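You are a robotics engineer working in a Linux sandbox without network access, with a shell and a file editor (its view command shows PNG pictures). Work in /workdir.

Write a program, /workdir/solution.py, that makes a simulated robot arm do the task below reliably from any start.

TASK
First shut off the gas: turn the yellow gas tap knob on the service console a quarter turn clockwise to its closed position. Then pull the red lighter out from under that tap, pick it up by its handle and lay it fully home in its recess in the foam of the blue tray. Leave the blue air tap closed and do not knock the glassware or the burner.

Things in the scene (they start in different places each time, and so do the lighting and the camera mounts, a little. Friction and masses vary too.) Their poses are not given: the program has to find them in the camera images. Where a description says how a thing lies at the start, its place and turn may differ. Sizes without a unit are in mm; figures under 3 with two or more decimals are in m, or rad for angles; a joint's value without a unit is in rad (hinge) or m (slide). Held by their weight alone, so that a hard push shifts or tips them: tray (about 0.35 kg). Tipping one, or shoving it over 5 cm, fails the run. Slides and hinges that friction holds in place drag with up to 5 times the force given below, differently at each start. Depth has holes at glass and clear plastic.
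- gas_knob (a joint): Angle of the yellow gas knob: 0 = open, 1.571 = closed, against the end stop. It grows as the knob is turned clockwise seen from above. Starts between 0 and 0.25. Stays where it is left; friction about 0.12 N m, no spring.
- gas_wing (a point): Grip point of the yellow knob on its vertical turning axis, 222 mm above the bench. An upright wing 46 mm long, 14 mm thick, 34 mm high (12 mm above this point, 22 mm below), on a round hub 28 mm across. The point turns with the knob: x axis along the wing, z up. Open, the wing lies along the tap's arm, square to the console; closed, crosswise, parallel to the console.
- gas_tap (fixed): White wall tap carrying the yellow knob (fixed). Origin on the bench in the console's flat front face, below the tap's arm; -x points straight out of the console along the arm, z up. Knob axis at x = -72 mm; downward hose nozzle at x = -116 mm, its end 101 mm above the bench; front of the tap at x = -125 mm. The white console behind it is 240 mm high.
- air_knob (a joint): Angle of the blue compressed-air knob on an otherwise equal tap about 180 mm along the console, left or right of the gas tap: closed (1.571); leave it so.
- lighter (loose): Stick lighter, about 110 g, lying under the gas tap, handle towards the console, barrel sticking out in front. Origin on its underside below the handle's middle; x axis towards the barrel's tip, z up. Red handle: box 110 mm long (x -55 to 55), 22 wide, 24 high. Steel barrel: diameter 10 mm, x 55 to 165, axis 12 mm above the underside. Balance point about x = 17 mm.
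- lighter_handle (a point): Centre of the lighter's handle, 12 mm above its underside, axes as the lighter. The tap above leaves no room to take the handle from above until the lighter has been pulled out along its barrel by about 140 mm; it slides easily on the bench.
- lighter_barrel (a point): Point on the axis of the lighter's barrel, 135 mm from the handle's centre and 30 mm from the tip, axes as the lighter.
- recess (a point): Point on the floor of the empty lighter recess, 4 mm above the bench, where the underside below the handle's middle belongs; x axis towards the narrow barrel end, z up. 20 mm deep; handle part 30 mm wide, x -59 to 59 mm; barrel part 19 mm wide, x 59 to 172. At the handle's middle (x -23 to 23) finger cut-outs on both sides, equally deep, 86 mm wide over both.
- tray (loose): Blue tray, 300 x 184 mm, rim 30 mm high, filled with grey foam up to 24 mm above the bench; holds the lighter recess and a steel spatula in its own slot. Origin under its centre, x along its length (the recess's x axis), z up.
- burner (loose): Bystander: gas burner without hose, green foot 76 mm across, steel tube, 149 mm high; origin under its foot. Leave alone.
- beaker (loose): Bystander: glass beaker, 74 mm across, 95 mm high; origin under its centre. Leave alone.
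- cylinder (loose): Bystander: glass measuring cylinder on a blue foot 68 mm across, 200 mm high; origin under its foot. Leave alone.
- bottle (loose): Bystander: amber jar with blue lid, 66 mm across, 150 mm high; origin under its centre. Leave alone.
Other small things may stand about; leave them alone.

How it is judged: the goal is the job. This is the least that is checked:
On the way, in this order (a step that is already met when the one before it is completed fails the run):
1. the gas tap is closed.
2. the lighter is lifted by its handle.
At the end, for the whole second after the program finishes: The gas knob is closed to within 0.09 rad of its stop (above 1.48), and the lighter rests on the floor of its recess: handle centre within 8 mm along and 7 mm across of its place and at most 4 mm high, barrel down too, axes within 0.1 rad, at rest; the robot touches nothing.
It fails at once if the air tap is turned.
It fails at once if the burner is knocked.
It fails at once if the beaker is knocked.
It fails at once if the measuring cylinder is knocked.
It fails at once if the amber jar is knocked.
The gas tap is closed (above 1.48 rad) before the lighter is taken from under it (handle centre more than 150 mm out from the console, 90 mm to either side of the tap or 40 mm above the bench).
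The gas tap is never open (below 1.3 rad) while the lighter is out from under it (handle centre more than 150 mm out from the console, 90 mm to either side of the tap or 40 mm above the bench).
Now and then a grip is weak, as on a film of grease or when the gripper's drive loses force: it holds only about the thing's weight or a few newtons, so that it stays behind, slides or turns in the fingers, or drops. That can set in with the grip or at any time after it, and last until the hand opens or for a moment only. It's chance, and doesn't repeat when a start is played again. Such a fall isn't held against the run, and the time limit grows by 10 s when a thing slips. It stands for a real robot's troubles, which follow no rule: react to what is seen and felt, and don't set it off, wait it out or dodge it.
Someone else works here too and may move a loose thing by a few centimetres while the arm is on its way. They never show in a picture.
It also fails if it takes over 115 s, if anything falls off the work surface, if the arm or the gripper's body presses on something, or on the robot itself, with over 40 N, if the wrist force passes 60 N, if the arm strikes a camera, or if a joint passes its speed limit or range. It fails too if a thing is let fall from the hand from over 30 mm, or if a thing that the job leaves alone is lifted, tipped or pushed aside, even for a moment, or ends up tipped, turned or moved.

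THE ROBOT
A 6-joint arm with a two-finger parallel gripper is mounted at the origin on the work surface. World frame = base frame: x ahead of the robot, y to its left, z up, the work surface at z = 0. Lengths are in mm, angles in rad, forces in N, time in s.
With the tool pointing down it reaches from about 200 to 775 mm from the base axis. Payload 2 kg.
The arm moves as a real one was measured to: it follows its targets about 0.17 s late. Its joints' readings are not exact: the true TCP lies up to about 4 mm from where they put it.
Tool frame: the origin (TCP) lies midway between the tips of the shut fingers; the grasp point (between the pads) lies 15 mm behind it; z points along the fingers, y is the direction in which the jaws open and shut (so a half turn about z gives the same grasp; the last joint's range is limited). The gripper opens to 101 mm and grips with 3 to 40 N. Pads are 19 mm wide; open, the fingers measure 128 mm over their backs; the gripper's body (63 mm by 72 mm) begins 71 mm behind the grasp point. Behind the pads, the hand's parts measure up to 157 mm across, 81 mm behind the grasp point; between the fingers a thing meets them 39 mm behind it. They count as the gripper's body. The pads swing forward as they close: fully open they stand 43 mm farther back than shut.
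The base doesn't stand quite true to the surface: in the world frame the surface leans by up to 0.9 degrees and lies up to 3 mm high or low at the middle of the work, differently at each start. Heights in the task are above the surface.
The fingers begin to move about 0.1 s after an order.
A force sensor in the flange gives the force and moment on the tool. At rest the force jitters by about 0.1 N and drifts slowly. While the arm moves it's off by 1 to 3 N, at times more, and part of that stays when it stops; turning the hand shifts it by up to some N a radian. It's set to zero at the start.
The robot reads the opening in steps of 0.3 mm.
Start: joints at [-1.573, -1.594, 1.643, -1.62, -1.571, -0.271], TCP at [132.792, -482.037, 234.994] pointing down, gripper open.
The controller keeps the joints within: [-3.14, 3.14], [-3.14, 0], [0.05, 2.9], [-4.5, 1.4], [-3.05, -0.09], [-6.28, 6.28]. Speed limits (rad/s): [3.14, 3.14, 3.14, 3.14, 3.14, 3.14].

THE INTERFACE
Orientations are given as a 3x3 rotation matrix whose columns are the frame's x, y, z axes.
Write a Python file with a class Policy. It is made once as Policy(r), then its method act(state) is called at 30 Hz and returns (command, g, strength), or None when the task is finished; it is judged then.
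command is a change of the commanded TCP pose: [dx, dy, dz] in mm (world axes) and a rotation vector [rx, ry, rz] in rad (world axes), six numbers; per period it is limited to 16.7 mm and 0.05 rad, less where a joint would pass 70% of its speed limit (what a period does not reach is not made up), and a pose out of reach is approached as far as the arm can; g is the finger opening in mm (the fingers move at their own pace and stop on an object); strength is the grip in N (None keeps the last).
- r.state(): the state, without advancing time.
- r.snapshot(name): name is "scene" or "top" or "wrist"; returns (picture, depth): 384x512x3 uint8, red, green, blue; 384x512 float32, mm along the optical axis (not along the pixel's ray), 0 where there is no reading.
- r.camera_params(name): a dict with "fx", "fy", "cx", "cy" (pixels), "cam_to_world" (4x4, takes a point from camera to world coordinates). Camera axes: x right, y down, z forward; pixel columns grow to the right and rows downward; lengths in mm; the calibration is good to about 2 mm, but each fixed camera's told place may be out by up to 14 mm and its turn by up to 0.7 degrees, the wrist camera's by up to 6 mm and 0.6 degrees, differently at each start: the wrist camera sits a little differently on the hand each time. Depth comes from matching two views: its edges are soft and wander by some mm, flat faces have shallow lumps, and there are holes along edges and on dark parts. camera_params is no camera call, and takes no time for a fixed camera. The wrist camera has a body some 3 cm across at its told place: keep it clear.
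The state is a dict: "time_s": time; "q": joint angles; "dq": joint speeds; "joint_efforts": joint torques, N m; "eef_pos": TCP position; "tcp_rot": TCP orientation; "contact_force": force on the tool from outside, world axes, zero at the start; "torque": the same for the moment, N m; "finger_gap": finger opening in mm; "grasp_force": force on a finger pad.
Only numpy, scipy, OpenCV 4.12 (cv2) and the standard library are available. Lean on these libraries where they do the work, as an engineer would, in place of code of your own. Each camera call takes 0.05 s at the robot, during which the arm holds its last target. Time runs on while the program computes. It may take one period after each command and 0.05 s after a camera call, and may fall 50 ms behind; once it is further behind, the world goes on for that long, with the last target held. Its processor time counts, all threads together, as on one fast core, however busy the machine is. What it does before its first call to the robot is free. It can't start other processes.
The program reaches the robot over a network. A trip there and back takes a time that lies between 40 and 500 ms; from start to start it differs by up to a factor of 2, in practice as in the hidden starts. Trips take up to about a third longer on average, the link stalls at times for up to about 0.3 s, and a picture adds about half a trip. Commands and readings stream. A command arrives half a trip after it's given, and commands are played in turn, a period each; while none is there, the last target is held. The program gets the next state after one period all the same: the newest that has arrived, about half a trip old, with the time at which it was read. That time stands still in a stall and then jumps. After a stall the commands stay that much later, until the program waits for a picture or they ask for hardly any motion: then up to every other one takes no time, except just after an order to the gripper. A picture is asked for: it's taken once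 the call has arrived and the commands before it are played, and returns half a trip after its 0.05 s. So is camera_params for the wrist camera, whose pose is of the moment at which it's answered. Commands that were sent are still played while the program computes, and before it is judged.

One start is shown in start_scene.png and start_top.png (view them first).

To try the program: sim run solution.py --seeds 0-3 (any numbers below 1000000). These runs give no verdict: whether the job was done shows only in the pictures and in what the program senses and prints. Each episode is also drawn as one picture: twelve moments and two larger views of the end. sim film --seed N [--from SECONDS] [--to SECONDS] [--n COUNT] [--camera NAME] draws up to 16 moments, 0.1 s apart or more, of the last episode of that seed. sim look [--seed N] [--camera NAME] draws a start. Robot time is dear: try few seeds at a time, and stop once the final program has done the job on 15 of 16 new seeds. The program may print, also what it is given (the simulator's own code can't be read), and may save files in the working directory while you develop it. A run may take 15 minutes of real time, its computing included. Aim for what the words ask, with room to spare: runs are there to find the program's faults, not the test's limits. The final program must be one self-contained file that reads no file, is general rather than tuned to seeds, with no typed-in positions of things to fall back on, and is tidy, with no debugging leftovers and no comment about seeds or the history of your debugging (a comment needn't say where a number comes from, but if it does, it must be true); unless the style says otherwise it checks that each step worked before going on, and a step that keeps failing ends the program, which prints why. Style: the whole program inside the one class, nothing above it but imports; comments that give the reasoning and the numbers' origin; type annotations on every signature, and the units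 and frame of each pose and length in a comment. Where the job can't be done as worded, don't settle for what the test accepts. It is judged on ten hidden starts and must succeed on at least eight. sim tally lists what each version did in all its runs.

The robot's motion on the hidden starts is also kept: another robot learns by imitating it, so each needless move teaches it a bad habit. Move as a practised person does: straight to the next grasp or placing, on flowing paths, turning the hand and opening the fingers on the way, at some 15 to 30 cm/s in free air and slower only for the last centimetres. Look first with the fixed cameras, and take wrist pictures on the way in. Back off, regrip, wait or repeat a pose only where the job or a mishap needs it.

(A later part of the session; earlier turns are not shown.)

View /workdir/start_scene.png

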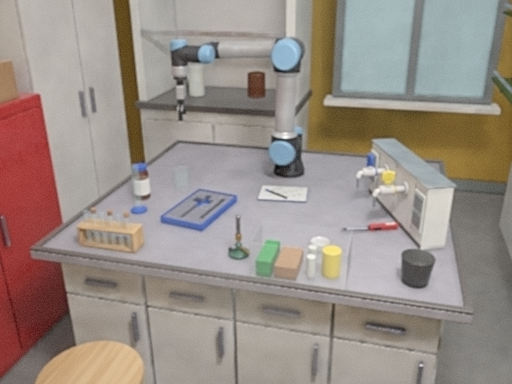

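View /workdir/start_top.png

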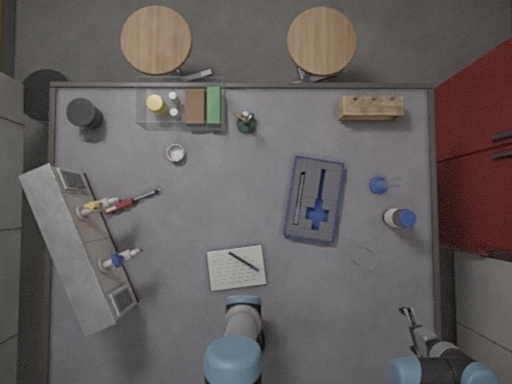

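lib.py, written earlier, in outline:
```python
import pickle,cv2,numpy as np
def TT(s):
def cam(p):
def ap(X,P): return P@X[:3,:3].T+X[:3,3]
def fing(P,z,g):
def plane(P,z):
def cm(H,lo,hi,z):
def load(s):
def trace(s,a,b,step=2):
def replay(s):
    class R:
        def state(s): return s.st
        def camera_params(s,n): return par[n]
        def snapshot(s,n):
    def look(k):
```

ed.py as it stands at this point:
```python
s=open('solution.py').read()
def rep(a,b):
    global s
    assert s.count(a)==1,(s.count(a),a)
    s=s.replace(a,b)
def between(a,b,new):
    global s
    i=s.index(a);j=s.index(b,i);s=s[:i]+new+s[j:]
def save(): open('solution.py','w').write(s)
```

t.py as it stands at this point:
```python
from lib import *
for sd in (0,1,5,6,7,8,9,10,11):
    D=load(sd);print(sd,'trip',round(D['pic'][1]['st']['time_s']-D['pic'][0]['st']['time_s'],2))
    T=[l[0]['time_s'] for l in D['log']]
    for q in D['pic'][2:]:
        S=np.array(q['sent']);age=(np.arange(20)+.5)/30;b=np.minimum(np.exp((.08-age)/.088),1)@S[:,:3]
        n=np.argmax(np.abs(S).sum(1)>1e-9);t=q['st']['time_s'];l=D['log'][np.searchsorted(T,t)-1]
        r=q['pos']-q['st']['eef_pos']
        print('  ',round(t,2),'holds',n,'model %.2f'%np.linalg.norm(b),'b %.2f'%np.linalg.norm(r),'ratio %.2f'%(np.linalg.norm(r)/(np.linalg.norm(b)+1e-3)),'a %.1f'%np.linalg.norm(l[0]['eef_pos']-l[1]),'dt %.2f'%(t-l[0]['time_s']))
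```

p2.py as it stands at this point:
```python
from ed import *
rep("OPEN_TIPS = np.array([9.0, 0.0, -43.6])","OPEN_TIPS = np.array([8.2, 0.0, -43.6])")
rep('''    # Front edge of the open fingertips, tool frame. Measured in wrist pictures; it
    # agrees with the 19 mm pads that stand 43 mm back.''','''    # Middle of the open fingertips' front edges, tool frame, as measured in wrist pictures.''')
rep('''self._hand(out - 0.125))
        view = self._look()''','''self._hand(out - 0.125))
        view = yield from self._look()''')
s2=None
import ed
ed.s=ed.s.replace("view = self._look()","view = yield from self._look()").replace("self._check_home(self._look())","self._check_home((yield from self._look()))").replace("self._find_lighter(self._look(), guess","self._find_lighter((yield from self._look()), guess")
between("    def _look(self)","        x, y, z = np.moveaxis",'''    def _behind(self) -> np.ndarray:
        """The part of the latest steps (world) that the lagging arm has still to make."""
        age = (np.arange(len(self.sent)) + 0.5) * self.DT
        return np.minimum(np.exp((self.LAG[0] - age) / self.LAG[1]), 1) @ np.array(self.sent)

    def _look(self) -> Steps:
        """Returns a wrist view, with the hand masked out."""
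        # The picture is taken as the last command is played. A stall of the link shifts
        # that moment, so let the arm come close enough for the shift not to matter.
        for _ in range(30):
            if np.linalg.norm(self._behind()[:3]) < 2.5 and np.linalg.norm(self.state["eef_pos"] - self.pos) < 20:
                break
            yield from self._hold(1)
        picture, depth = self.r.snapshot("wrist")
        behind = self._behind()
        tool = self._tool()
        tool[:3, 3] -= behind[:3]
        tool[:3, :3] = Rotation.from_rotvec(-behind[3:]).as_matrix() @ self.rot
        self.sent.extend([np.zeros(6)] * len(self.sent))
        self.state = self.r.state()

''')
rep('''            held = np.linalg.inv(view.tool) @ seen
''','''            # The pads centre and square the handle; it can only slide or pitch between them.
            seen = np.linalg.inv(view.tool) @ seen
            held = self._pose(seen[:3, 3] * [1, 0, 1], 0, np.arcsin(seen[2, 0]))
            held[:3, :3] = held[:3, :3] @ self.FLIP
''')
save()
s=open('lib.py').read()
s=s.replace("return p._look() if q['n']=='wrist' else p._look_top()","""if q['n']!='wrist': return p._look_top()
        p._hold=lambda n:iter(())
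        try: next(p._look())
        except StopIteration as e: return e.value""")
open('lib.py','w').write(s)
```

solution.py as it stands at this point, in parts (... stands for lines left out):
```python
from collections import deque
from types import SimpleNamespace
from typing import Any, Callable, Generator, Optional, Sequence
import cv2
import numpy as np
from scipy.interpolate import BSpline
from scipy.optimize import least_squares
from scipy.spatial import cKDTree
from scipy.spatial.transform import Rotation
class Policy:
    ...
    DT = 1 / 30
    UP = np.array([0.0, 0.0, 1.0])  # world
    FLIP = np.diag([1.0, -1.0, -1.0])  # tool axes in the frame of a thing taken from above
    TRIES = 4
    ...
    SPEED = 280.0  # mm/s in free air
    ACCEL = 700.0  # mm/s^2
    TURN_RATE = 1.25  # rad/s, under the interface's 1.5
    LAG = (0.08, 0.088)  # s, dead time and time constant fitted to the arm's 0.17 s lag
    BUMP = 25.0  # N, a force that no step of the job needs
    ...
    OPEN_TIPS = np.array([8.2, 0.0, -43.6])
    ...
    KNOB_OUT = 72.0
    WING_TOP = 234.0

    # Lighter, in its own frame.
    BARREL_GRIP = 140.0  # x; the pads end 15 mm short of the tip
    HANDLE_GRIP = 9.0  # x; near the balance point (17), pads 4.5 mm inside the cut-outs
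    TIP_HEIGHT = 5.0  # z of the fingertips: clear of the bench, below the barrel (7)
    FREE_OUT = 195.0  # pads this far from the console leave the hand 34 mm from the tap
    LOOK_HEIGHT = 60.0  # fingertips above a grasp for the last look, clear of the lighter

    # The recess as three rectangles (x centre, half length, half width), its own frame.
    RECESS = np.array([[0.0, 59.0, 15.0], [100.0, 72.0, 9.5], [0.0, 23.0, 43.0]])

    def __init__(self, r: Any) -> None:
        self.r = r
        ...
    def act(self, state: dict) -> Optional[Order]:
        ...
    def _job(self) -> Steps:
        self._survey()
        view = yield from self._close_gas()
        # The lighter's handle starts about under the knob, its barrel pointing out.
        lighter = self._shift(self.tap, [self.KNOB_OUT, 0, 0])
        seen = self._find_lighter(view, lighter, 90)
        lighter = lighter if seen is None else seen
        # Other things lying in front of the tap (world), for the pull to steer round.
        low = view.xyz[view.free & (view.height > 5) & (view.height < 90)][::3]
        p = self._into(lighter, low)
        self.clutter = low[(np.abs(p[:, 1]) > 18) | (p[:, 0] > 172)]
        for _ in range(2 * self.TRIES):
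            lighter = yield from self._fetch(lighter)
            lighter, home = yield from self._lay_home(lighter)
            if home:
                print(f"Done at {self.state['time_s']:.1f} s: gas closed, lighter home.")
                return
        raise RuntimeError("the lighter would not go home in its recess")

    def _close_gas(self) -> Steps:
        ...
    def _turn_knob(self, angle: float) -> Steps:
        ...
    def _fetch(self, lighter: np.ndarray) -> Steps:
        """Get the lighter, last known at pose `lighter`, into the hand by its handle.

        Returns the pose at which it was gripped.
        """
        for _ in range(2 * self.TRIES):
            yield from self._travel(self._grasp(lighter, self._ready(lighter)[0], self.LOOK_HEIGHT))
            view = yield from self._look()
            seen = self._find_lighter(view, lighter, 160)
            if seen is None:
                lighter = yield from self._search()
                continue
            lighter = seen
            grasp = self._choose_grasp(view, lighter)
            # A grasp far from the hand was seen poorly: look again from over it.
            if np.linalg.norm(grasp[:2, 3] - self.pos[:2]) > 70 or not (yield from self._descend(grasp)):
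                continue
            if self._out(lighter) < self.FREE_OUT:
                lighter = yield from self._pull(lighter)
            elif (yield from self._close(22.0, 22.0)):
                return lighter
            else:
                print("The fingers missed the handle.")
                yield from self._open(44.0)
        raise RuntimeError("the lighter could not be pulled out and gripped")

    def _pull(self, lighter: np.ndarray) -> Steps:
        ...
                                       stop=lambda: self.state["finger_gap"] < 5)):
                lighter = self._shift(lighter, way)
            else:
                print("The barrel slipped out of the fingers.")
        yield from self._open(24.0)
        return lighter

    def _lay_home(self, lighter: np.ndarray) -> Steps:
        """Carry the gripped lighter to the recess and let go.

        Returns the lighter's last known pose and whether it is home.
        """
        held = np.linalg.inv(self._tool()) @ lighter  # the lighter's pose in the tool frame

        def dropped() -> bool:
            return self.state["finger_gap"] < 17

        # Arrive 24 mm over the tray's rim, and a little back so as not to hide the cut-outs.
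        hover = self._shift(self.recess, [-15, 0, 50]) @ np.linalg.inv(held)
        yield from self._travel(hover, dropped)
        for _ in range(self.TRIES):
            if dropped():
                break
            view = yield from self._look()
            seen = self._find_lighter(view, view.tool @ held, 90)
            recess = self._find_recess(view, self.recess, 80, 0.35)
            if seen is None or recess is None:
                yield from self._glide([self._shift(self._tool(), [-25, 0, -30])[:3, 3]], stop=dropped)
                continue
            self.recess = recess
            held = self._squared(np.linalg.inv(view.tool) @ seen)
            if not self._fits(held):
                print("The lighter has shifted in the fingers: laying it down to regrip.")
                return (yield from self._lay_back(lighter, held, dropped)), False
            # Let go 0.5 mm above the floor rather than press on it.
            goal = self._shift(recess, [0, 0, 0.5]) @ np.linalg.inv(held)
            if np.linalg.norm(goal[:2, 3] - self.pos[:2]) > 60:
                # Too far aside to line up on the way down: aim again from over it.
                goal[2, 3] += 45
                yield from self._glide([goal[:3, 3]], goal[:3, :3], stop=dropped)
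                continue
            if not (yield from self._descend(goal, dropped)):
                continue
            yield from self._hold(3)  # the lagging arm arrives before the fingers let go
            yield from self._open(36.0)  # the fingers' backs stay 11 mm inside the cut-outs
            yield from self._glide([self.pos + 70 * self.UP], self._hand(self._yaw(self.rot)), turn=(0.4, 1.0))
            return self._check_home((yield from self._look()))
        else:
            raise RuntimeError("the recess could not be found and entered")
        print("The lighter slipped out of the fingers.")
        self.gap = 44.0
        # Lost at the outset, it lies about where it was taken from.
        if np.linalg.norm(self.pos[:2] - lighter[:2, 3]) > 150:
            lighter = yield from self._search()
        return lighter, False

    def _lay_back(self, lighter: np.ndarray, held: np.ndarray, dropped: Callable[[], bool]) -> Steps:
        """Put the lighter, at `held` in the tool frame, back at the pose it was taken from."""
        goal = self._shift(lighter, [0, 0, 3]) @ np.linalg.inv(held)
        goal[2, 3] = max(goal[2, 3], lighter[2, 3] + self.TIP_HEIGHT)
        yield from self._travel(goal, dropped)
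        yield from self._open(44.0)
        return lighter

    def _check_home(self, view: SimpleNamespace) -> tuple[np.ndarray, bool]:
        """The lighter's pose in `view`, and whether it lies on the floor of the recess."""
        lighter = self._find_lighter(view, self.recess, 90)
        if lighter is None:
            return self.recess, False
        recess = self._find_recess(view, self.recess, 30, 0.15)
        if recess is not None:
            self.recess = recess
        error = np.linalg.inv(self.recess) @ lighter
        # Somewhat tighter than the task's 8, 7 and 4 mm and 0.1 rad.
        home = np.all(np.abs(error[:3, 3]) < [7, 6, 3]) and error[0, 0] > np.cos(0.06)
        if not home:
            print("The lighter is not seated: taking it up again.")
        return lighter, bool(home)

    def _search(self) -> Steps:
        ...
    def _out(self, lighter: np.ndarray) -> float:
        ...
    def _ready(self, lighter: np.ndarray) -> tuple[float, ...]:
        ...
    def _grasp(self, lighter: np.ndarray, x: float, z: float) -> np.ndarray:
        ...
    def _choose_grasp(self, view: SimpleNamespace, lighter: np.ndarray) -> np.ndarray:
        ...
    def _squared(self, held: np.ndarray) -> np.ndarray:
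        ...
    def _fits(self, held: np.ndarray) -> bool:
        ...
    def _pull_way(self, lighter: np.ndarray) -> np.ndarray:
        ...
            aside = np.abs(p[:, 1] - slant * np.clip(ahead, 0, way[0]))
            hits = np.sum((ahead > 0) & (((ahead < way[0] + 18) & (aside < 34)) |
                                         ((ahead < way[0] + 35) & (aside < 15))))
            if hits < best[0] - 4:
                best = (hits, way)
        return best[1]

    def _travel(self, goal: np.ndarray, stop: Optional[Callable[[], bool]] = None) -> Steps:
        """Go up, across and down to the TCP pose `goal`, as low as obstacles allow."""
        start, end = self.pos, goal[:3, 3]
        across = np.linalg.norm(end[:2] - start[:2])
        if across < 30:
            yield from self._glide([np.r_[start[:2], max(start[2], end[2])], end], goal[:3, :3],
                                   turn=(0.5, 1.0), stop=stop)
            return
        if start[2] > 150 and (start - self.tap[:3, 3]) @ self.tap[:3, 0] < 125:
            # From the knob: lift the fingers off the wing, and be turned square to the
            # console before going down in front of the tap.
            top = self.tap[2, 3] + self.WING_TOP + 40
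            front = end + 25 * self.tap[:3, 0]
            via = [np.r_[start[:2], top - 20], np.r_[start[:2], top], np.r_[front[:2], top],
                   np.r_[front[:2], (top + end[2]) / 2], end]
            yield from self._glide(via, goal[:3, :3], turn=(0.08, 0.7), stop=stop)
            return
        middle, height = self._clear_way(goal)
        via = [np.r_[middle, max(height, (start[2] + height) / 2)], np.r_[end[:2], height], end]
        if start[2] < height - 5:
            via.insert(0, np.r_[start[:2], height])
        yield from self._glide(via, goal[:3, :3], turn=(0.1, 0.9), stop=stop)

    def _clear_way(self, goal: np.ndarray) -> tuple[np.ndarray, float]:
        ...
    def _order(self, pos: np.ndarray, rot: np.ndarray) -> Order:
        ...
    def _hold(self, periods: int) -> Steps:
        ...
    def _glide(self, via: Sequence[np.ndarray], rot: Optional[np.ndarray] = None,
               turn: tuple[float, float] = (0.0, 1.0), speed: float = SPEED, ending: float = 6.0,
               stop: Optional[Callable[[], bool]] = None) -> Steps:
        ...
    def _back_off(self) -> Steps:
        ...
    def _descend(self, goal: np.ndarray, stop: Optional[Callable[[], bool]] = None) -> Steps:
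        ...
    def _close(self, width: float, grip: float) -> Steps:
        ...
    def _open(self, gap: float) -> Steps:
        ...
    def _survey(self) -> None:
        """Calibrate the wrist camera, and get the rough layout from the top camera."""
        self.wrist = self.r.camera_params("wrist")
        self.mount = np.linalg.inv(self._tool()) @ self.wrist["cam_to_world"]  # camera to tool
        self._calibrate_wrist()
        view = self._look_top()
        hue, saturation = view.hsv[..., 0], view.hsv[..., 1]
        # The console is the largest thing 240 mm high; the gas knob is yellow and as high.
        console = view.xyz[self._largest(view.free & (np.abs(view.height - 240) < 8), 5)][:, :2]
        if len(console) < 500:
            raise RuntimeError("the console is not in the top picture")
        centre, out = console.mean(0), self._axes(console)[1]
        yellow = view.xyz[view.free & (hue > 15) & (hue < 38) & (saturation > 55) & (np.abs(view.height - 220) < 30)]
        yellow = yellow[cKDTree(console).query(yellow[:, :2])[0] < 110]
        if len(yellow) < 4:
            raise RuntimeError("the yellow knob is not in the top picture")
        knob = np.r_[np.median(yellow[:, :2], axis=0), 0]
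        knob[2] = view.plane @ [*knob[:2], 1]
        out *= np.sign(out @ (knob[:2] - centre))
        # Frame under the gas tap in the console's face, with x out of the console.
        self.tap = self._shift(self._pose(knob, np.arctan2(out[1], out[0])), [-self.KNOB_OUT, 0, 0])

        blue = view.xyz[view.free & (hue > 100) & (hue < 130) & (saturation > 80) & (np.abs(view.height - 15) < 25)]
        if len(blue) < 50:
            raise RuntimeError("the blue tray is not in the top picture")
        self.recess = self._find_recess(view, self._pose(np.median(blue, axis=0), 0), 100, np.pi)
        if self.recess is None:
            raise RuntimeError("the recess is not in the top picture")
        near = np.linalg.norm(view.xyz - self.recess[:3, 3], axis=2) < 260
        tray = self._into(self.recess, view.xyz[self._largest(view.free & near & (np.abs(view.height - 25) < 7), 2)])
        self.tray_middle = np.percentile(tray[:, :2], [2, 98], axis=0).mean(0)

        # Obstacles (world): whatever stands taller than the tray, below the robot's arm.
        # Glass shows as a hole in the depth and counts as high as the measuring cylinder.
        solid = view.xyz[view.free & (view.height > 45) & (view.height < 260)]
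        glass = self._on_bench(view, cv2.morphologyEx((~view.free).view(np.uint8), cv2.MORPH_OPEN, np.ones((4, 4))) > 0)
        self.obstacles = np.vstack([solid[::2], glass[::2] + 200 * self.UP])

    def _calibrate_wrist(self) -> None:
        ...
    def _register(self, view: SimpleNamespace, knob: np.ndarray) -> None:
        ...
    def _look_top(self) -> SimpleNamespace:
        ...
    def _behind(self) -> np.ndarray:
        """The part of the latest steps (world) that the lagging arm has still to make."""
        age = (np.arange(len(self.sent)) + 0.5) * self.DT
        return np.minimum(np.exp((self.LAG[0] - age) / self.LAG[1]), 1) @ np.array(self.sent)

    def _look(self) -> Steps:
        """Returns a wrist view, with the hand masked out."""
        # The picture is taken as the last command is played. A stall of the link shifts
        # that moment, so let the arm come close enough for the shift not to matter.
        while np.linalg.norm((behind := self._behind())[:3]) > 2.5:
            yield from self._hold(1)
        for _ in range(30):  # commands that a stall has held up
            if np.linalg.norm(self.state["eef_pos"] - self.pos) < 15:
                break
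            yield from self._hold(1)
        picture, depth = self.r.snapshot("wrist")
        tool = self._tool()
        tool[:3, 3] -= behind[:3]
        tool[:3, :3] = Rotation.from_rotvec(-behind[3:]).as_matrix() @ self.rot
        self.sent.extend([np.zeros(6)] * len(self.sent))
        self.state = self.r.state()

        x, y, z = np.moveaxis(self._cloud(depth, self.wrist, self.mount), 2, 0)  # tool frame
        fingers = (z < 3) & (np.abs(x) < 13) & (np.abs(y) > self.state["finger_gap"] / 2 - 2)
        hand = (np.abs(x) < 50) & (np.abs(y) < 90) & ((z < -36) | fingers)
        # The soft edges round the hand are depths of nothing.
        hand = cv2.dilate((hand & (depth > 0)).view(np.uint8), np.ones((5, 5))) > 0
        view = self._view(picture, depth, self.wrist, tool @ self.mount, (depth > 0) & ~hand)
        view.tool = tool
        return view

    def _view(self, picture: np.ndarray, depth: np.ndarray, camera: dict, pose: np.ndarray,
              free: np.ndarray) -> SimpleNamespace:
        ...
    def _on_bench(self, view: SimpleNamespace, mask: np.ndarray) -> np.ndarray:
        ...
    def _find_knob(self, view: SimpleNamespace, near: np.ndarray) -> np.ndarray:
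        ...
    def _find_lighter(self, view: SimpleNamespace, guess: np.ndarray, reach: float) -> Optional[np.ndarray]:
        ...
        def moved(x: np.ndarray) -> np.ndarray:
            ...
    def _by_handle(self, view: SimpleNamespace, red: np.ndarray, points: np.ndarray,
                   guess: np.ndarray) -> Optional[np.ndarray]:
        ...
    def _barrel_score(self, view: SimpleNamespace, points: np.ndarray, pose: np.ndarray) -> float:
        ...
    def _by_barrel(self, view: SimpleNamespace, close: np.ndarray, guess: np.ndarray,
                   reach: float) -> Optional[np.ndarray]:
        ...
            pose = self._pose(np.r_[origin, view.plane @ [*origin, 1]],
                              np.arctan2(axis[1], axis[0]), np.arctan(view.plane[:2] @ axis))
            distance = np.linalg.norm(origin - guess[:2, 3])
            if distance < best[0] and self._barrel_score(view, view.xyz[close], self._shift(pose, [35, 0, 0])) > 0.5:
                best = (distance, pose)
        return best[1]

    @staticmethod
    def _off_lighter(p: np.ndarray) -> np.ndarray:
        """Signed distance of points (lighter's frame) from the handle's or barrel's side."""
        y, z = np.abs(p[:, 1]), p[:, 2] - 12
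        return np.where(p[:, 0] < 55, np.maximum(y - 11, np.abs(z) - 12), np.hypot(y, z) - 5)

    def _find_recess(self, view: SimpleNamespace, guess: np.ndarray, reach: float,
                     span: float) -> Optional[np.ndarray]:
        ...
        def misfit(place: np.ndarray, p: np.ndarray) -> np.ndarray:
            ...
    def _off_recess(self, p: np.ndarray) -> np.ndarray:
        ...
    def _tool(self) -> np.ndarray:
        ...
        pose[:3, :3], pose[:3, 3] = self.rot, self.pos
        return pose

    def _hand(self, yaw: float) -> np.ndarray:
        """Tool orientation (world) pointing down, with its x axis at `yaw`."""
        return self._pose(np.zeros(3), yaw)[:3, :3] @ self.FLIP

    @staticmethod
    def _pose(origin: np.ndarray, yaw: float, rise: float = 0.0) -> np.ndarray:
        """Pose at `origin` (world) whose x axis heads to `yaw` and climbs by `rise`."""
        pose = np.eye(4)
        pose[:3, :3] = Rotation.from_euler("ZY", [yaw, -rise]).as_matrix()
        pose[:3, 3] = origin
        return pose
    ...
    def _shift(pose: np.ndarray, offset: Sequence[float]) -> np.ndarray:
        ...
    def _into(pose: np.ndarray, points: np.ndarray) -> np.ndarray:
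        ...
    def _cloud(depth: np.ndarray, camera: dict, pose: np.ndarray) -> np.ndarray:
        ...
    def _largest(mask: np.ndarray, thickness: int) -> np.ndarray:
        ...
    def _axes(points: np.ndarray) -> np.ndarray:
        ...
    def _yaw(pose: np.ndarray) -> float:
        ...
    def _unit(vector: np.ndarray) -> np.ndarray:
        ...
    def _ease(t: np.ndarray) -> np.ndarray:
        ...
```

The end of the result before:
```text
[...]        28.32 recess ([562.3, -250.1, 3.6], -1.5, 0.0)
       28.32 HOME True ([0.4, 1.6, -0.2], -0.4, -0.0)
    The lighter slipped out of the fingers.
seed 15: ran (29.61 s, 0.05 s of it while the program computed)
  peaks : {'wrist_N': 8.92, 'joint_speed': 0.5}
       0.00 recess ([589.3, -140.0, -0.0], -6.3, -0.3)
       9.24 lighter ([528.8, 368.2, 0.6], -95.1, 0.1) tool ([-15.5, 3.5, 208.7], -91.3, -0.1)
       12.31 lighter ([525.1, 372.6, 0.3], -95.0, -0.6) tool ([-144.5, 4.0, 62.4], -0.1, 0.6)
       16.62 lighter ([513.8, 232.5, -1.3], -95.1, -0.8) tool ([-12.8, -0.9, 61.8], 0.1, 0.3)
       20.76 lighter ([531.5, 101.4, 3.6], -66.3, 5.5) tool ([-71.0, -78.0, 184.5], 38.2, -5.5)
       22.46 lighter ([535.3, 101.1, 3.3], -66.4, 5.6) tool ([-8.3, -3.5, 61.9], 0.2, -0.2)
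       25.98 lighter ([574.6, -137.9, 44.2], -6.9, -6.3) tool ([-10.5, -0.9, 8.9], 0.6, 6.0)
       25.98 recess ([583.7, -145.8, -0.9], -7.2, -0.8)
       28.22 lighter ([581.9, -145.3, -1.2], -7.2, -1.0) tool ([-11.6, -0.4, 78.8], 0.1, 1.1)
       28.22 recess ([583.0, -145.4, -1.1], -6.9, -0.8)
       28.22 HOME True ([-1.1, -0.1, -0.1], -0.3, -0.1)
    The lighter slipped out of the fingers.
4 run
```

```bash
cd /workdir; python3 - <<'E'
from lib import *
rows=[]
for s in (12,13,14,15):
    D=load(s);ims=[cv2.resize(p['im'][0][60:300,220:360,::-1],None,fx=1.4,fy=1.4) for p in D['pic'][-5:]];rows.append(np.hstack(ims))
cv2.imwrite('pics/d.png',np.vstack([np.hstack(rows[:2]),np.hstack(rows[2:])]))
E
```

View /workdir/pics/d.png

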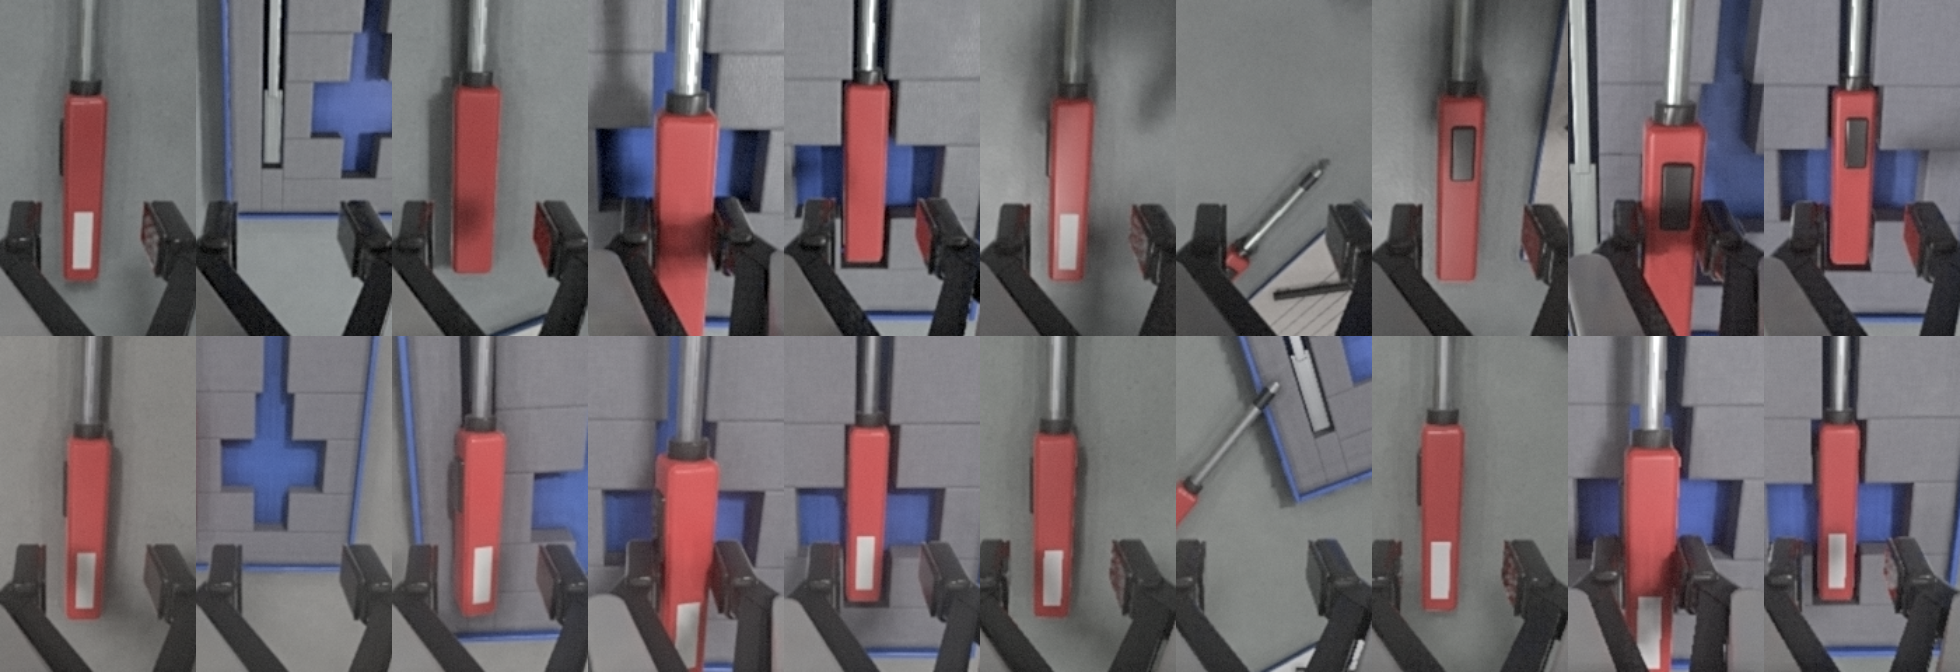

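```bash
cd /workdir; python3 - <<'E'
from lib import *
for s in (0,1,7,10,12,16,19,23):
    L=load(s)['log'];dq=np.array([l[0]['dq'] for l in L]);i,j=np.unravel_index(np.abs(dq).argmax(),dq.shape);print(s,round(L[i][0]['time_s'],1),j,dq[i,j].round(2),L[i][0]['eef_pos'].round())
E
cat > p9.py <<'E'
from ed import *
rep('''            lighter = seen
            grasp = self._choose_grasp(view, lighter)
''','''            lighter = seen
            roll = self._roll_needed(view, lighter)
            place = self._rolling_place(view, lighter, roll) if roll else None
            if place is lighter:
                yield from self._roll(lighter, roll)
                continue
            grasp = self._choose_grasp(view, lighter)
''')
rep('''            elif (yield from self._close(22.0, 22.0)):
                return lighter
            else:
                print("The fingers missed the handle.")
                yield from self._open(44.0)
''','''            elif not (yield from self._close(22.0, 22.0)):
                print("The fingers missed the handle.")
                yield from self._open(44.0)
            elif roll:
                lighter = yield from self._set_down(place, np.linalg.inv(self._tool()) @ lighter)
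            else:
                return lighter
''')
rep("for _ in range(2 * self.TRIES):\n            yield from self._travel(self._grasp","for _ in range(3 * self.TRIES):\n            yield from self._travel(self._grasp")
rep('''    def _lay_home(''','''    def _roll(self, lighter: np.ndarray, sense: int) -> Steps:
        """Tip a fallen lighter onto its next face, by `sense` about its x axis.

        The round barrel can be gripped at any slant. The box falls on once it is past
        0.83 rad; the hand leans back at first as far as the bench lets the lower finger.
        """
        print("The lighter is not upright: rolling it over.")
        level = self._grasp(lighter, self.ROLL_GRIP, 12.5)  # TCP on the barrel's axis

        def leaning(angle: float, lift: float) -> np.ndarray:
            pose = self._shift(level, [0, 0, -lift])
            pose[:3, :3] = pose[:3, :3] @ Rotation.from_rotvec([sense * angle, 0, 0]).as_matrix()
            return self._shift(pose, [0, 0, 4])

        self.gap = 22.0
        if (yield from self._descend(leaning(-0.22, 0))) and (yield from self._close(10.0, 40.0)):
            # 12 mm up clears the box's corners and the lower finger's back.
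            half, full = leaning(0.0, 12), leaning(self.ROLL_LEAN, 12)
            yield from self._glide([half[:3, 3], full[:3, 3]], full[:3, :3], speed=55)
            yield from self._hold(4)
        yield from self._open(17.0)
        yield from self._hold(8)  # the box settles
        back = self._shift(self._tool(), [0, 0, -25])[:3, 3]
        yield from self._glide([back, level[:3, 3] + 50 * self.UP], level[:3, :3], turn=(0.2, 1.0), speed=55)

    def _lay_home(''')
rep("return (yield from self._lay_back(lighter, held, dropped)), False","return (yield from self._set_down(lighter, held)), False")
between("    def _lay_back(","    def _check_home",'''    def _set_down(self, place: np.ndarray, held: np.ndarray) -> Steps:
        """Lay the lighter, at `held` in the tool frame, at the pose `place`, which is returned."""
        goal = self._shift(place, [0, 0, 3]) @ np.linalg.inv(held)
        goal[2, 3] = max(goal[2, 3], place[2, 3] + self.TIP_HEIGHT)
        over = goal.copy()
        over[2, 3] += 45
        yield from self._travel(over, self._dropped)
        if not self._dropped():
            yield from self._descend(goal, self._dropped)
        yield from self._open(44.0)
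        return place

    def _dropped(self) -> bool:
        """Whether the fingers have shut past the handle's 22 mm."""
        return self.state["finger_gap"] < 17

''')
rep('''
        def dropped() -> bool:
            return self.state["finger_gap"] < 17

''','')
import ed,re
ed.s=re.sub(r'(?<![_\w.])dropped(?=[)(,])','self._dropped',ed.s)
rep('''        if not home:
''','''        home = home and not self._roll_needed(view, lighter)
        if not home:
''')
rep('''    LOOK_HEIGHT =''','''    ROLL_GRIP = 80.0  # x; on the barrel, as near the balance point as the pads can get
    ROLL_LEAN = 0.88  # the hand's lean at the end of a roll
    LOOK_HEIGHT =''')
rep('''    def _travel(''','''    def _rolling_place(self, view: SimpleNamespace, lighter: np.ndarray, sense: int) -> np.ndarray:
        """The nearest pose with room for the arm to lean over; `lighter` itself if it has."""
        grid = np.mgrid[380:661:20, -0.5:0.51:0.05, -np.pi:np.pi:np.pi / 8].reshape(3, -1)
        spots = np.vstack([lighter[:2, 3], (grid[0] * [np.cos(grid[1]), np.sin(grid[1])]).T])  # world x, y
        yaws = np.r_[self._yaw(lighter), grid[2]]
        ahead = np.c_[np.cos(yaws), np.sin(yaws)]
        aside = sense * np.c_[np.sin(yaws), -np.cos(yaws)]
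        wrist = spots + self.ROLL_GRIP * ahead + 260 * aside
        # The wrist keeps clear of the robot's base and within reach.
        room = 150 - np.abs(np.linalg.norm(wrist, axis=1) - 560)
        room = np.minimum(room, (spots - self.tap[:2, 3]) @ self.tap[:2, 0] - self.FREE_OUT - 20)
        # (height it passes over, room it needs, where ahead and aside): lighter, hand, wrist.
        for over, need, where in ((-50, 55, [(-45, 0), (15, 0), (80, 0), (150, 0)]),
                                  (45, 100, [(80, 70), (80, 160), (130, 130)]),
                                  (170, 190, [(80, 260)])):
            tree = cKDTree(self.obstacles[self.obstacles[:, 2] > over, :2])
            for x, y in where:
                gap = tree.query(spots + x * ahead + y * aside, distance_upper_bound=need + 1)[0]
                room = np.minimum(room, gap - need)
        if room[0] > -12 and abs(lighter[2, 3] - view.plane @ [*spots[0], 1]) < 4:
            return lighter
        swing = np.abs(np.angle(np.exp(1j * (yaws - yaws[0]))))
        cost = np.where(room > 0, np.linalg.norm(spots - spots[0], axis=1) + 100 * swing, np.inf)
        best = 1 + np.argmin(cost[1:])
        if np.isinf(cost[best]):
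            raise RuntimeError("the lighter is on its side and there is no room to roll it upright")
        return self._pose(np.r_[spots[best], view.plane @ [*spots[best], 1]], yaws[best])

    def _travel(''')
rep('''    @staticmethod
    def _off_lighter''','''    def _roll_needed(self, view: SimpleNamespace, lighter: np.ndarray) -> int:
        """Sense of the quarter turn about x that the lighter needs; 0 if upright or not visible.

        In the pictures its top has a white label behind the middle, its +y side a black
        trigger in front of it, and its -y side is plain red.
        """
        p = self._into(lighter, view.xyz[view.free])
        top = (np.abs(p[:, 1]) < 2.5) & (np.abs(p[:, 2] - 24) < 4)
        saturation = view.hsv[..., 1][view.free][top]
        label, plain, trigger = (saturation[np.abs(p[top, 0] - x) < 7] for x in (-30, -3, 24))
        if min(len(label), len(plain), len(trigger)) < 20 or np.median(label) < 0.6 * np.median(plain):
            return 0
        return -1 if np.median(trigger) < 0.6 * np.median(plain) else 1

    @staticmethod
    def _off_lighter''')
rep('''        # Obstacles (world): whatever stands taller than the tray, below the robot's arm.''','''        # Obstacles (world): whatever stands on the bench, below the robot's arm.''')
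rep("view.free & (view.height > 45) & (view.height < 260)]","view.free & (cv2.medianBlur(view.height, 5) > 5) & (view.height < 260)]")
rep('''        behind = self._behind()
''','') if '        behind = self._behind()\n' in ed.s else None
rep('''        tool = self._tool()
        tool[:3, 3] -= behind[:3]''','''        self.state = self.r.state()
        # The controller drops the part of a step that is too fast or too far for a joint.
        if (np.linalg.norm(self.state["eef_pos"] - self.pos) > 3 or
                Rotation.from_matrix(self.state["tcp_rot"] @ self.rot.T).magnitude() > 0.015):
            self.pos, self.rot = np.array(self.state["eef_pos"]), np.array(self.state["tcp_rot"])
        tool = self._tool()
        tool[:3, 3] -= behind[:3]''')
rep('''len(self.sent))
        self.state = self.r.state()
''','''len(self.sent))
''')
save()
E
python3 p9.py; grep -n "dropped" solution.py; cat > t.py <<'E'
from lib import *
import time
for sd in range(24):
  D,p,look=replay(sd);o=[]
  for k,g,reach in D['fl']:
    v=look(k);L=p._find_lighter(v,g,reach)
    if L is None: continue
    q=p._into(L,v.xyz[v.free]);top=(abs(q[:,1])<2.5)&(abs(q[:,2]-24)<4);S=v.hsv[...,1][v.free][top]
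    m=[S[abs(q[top,0]-x)<7] for x in(-30,-3,24)]
    if min(map(len,m))>=20:o.append((p._roll_needed(v,L),*[int(np.median(a)) for a in m]))
    if k==5: L5,v5=L,v
  print(sd,o)
  for s in(1,-1):
    t=time.process_time()
    try:print('    ',s,d(L5),d(p._rolling_place(v5,L5,s)),round(time.process_time()-t,2))
    except RuntimeError as e:print('    ',s,e)
E
OMP_NUM_THREADS=1 OPENBLAS_NUM_THREADS=1 python3 t.py
```

```text
0 28.3 5 -1.97 [377.  30.  71.]
1 20.1 5 -2.1 [440.   4.  65.]
7 19.4 5 -1.77 [485.   7.  69.]
10 19.0 5 -1.72 [416.  66.  68.]
12 19.4 5 -1.8 [438.  55.  60.]
16 20.5 5 -1.77 [379. -89.  67.]
19 18.8 5 -1.78 [495.  16.  68.]
23 19.3 5 -1.76 [454.   7.  65.]
228:        yield from self._travel(hover, self._dropped)
230:            if self._dropped():
236:                yield from self._glide([self._shift(self._tool(), [-25, 0, -30])[:3, 3]], stop=self._dropped)
248:                yield from self._glide([goal[:3, 3]], goal[:3, :3], stop=self._dropped)
250:            if not (yield from self._descend(goal, self._dropped)):
271:        yield from self._travel(over, self._dropped)
272:        if not self._dropped():
273:            yield from self._descend(goal, self._dropped)
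277:    def _dropped(self) -> bool:
0 [(0, 14, 132, 139), (0, 6, 90, 100), (0, 5, 138, 132), (0, 5, 84, 98), (0, 5, 141, 158), (0, 7, 139, 140)]
     1 ([383.4, 283.5, 3.8], -95.67, -0.19) ([442.1, 186.9, 4.4], -22.5, -0.0) 0.08
     -1 ([383.4, 283.5, 3.8], -95.67, -0.19) ([504.3, 243.6, 5.1], -157.5, -0.0) 0.08
1 [(0, 19, 115, 125), (0, 12, 108, 113), (0, 12, 142, 124), (0, 12, 134, 128)]
     1 ([420.0, 187.8, -1.0], -68.5, -0.1) ([523.2, 133.6, -1.9], -45.0, -0.0) 0.09
     -1 ([420.0, 187.8, -1.0], -68.5, -0.1) ([496.8, 153.7, -1.7], -135.0, -0.0) 0.09
2 [(0, 15, 130, 148), (0, 5, 96, 106), (0, 5, 133, 131), (0, 7, 128, 131)]
     1 ([418.4, 225.4, -2.7], -85.82, -0.15) ([544.8, 198.9, -3.0], -45.0, -0.0) 0.08
     -1 ([418.4, 225.4, -2.7], -85.82, -0.15) ([507.3, 185.2, -2.9], -135.0, -0.0) 0.08
3 [(0, 20, 118, 124), (0, 9, 129, 129), (0, 9, 135, 132), (0, 10, 127, 127)]
     1 ([482.5, 130.7, -6.7], -81.73, -0.01) ([613.0, 92.7, -4.5], -67.5, -0.0) 0.11
     -1 ([482.5, 130.7, -6.7], -81.73, -0.01) ([533.9, 80.7, -5.8], -135.0, -0.0) 0.12
4 [(0, 15, 130, 132), (0, 8, 126, 127), (0, 5, 80, 105), (0, 6, 99, 114)]
     1 ([450.3, 144.5, 0.9], -66.69, 0.06) ([542.6, 138.5, 0.1], -45.0, -0.0) 0.09
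     -1 ([450.3, 144.5, 0.9], -66.69, 0.06) ([529.2, 107.3, 0.5], -135.0, -0.0) 0.09
5 [(0, 16, 131, 143), (0, 5, 56, 88), (0, 6, 123, 131), (0, 6, 121, 129), (0, 5, 137, 134)]
     1 ([508.0, 411.4, 1.1], -78.77, 0.16) ([620.0, 226.3, 1.2], -67.5, -0.0) 0.09
     -1 ([508.0, 411.4, 1.1], -78.77, 0.16) ([535.0, 165.5, 1.0], -135.0, -0.0) 0.09
6 [(0, 14, 135, 141), (0, 7, 134, 135), (0, 5, 121, 139), (0, 7, 115, 131), (0, 7, 109, 128), (0, 5, 116, 137), (0, 6, 124, 131)]
     1 ([530.6, 405.5, 1.7], -91.88, 0.57) ([620.0, 226.3, 2.5], -67.5, -0.0) 0.09
     -1 ([530.6, 405.5, 1.7], -91.88, 0.57) ([535.0, 165.5, 3.2], -135.0, -0.0) 0.09
7 [(0, 10, 123, 126), (0, 3, 139, 135), (0, 4, 146, 148), (0, 4, 149, 151), (0, 4, 147, 148), (0, 5, 143, 146)]
     1 ([486.9, 198.9, 0.9], -68.75, -0.6) ([582.4, 212.6, 1.4], -45.0, -0.0) 0.11
     -1 ([486.9, 198.9, 0.9], -68.75, -0.6) ([542.6, 138.5, 0.6], -135.0, -0.0) 0.11
8 [(0, 22, 138, 138), (0, 16, 130, 137), (0, 10, 88, 106), (0, 11, 103, 116)]
     1 ([591.3, 245.8, -2.9], -78.8, 0.27) ([554.1, 171.4, -1.7], -45.0, -0.0) 0.11
     -1 ([591.3, 245.8, -2.9], -78.8, 0.27) ([507.3, 185.2, -1.2], -135.0, -0.0) 0.1
9 [(0, 17, 110, 116), (0, 7, 71, 95), (0, 8, 128, 131), (0, 9, 125, 123)]
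     1 ([554.4, 124.2, -4.1], -90.09, 1.04) ([652.6, 98.6, -5.0], -67.5, -0.0) 0.11
     -1 ([554.4, 124.2, -4.1], -90.09, 1.04) ([474.6, 71.7, -1.9], -112.5, -0.0) 0.11
10 [(0, 10, 133, 135), (0, 3, 119, 122), (0, 1, 125, 145), (0, 2, 141, 148), (0, 1, 128, 145), (0, 4, 127, 132)]
     1 ([394.5, 176.4, 1.1], -95.44, 0.09) ([431.2, 87.4, 1.2], -22.5, -0.0) 0.12
     -1 ([394.5, 176.4, 1.1], -95.44, 0.09) ([503.8, 128.7, 0.6], -135.0, -0.0) 0.12
11 [(0, 16, 124, 127), (0, 13, 135, 137), (0, 7, 72, 91), (0, 6, 72, 92), (0, 7, 81, 103), (0, 7, 85, 105), (0, 6, 71, 99), (0, 7, 86, 106)]
     1 ([479.8, 134.4, -6.0], -112.36, 0.43) ([479.4, 24.0, -5.0], -45.0, -0.0) 0.11
     -1 ([479.8, 134.4, -6.0], -112.36, 0.43) ([514.2, 77.7, -5.6], -135.0, -0.0) 0.11
12 [(0, 10, 102, 125), (0, 3, 137, 137), (1, 138, 138, 137), (1, 137, 138, 141), (1, 134, 143, 133), (1, 135, 135, 131)]
     1 ([411.1, 250.0, -5.0], -84.88, 0.79) ([432.1, 157.7, -3.3], -22.5, -0.0) 0.1
     -1 ([411.1, 250.0, -5.0], -84.88, 0.79) ([507.3, 185.2, -2.6], -135.0, -0.0) 0.1
13 [(0, 14, 124, 132), (0, 4, 84, 96), (-1, 108, 107, 8), (-1, 140, 141, 25), (-1, 137, 135, 13)]
     1 ([380.8, 200.6, 0.2], -81.71, 0.29) ([426.3, 108.9, 0.5], -22.5, -0.0) 0.09
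     -1 ([380.8, 200.6, 0.2], -81.71, 0.29) ([474.6, 71.7, 0.1], -112.5, -0.0) 0.09
14 [(0, 15, 119, 125), (0, 13, 134, 136), (0, 27, 134, 135), (0, 21, 135, 141), (0, 10, 139, 144), (0, 7, 133, 139)]
     1 ([569.6, 113.9, -2.6], -83.09, 0.8) ([537.3, 53.9, -1.9], -45.0, -0.0) 0.08
     -1 ([569.6, 113.9, -2.6], -83.09, 0.8) ([474.6, 71.7, -2.7], -112.5, -0.0) 0.08
15 [(0, 12, 105, 112), (0, 8, 131, 130), (0, 12, 129, 134), (0, 5, 133, 133), (0, 5, 134, 133), (0, 6, 131, 132)]
     1 ([513.8, 232.5, -1.3], -95.09, -0.84) ([523.2, 133.6, -2.3], -45.0, -0.0) 0.09
     -1 ([513.8, 232.5, -1.3], -95.09, -0.84) ([535.0, 165.5, -1.8], -135.0, -0.0) 0.09
16 [(0, 9, 94, 121), (0, 3, 130, 131), (0, 1, 119, 123), (0, 2, 114, 118)]
     1 ([395.4, 257.6, -1.0], -104.05, 0.61) ([432.2, 208.8, -0.4], -22.5, -0.0) 0.09
     -1 ([395.4, 257.6, -1.0], -104.05, 0.61) ([507.3, 185.2, -0.6], -135.0, -0.0) 0.09
17 [(0, 19, 133, 140), (0, 8, 91, 112), (0, 7, 138, 156), (0, 10, 133, 135)]
     1 ([455.5, 125.6, 0.3], -103.42, -0.35) ([537.3, 53.9, -0.3], -45.0, -0.0) 0.12
     -1 ([455.5, 125.6, 0.3], -103.42, -0.35) ([514.2, 77.7, -0.0], -135.0, -0.0) 0.13
18 [(0, 16, 136, 140), (0, 12, 129, 133), (0, 7, 76, 103), (0, 9, 89, 106)]
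     1 ([450.7, 119.2, -0.4], -113.68, -0.06) ([499.4, 25.0, 0.6], -45.0, -0.0) 0.09
     -1 ([450.7, 119.2, -0.4], -113.68, -0.06) ([514.2, 77.7, 0.5], -135.0, -0.0) 0.09
19 [(0, 9, 113, 117), (0, 1, 132, 134), (0, 0, 146, 132), (0, 3, 134, 135)]
     1 ([504.4, 266.5, 0.2], -89.78, 0.33) ([607.9, 257.0, 1.3], -45.0, -0.0) 0.1
     -1 ([504.4, 266.5, 0.2], -89.78, 0.33) ([535.0, 165.5, 1.3], -135.0, -0.0) 0.12
20 [(0, 12, 119, 121), (0, 6, 120, 123), (0, 2, 78, 98), (0, 3, 93, 110)]
     1 ([572.2, 167.5, -2.7], -82.35, 0.63) ([529.2, 107.3, -2.3], -45.0, -0.0) 0.12
     -1 ([572.2, 167.5, -2.7], -82.35, 0.63) ([474.6, 71.7, -2.5], -112.5, -0.0) 0.1
21 [(0, 12, 112, 113), (0, 6, 139, 132), (0, 6, 146, 147), (0, 7, 141, 142)]
     1 ([521.6, 278.5, -1.8], -66.29, 0.43) ([620.0, 226.3, -2.6], -67.5, -0.0) 0.12
     -1 ([521.6, 278.5, -1.8], -66.29, 0.43) ([535.0, 165.5, 0.0], -135.0, -0.0) 0.11
22 [(0, 9, 92, 98), (0, 4, 132, 134), (0, 3, 133, 135), (0, 4, 129, 135)]
     1 ([566.9, 269.4, -3.0], -73.36, 0.66) ([544.8, 198.9, -1.7], -45.0, -0.0) 0.1
     -1 ([566.9, 269.4, -3.0], -73.36, 0.66) ([515.9, 159.6, -0.9], -135.0, -0.0) 0.09
23 [(0, 18, 120, 124), (0, 16, 129, 129), (0, 13, 150, 149), (0, 13, 142, 146)]
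     1 ([416.3, 159.4, -0.3], -72.18, 0.53) ([523.2, 133.6, -0.1], -45.0, -0.0) 0.1
     -1 ([416.3, 159.4, -0.3], -72.18, 0.53) ([503.8, 128.7, 0.0], -135.0, -0.0) 0.1
```

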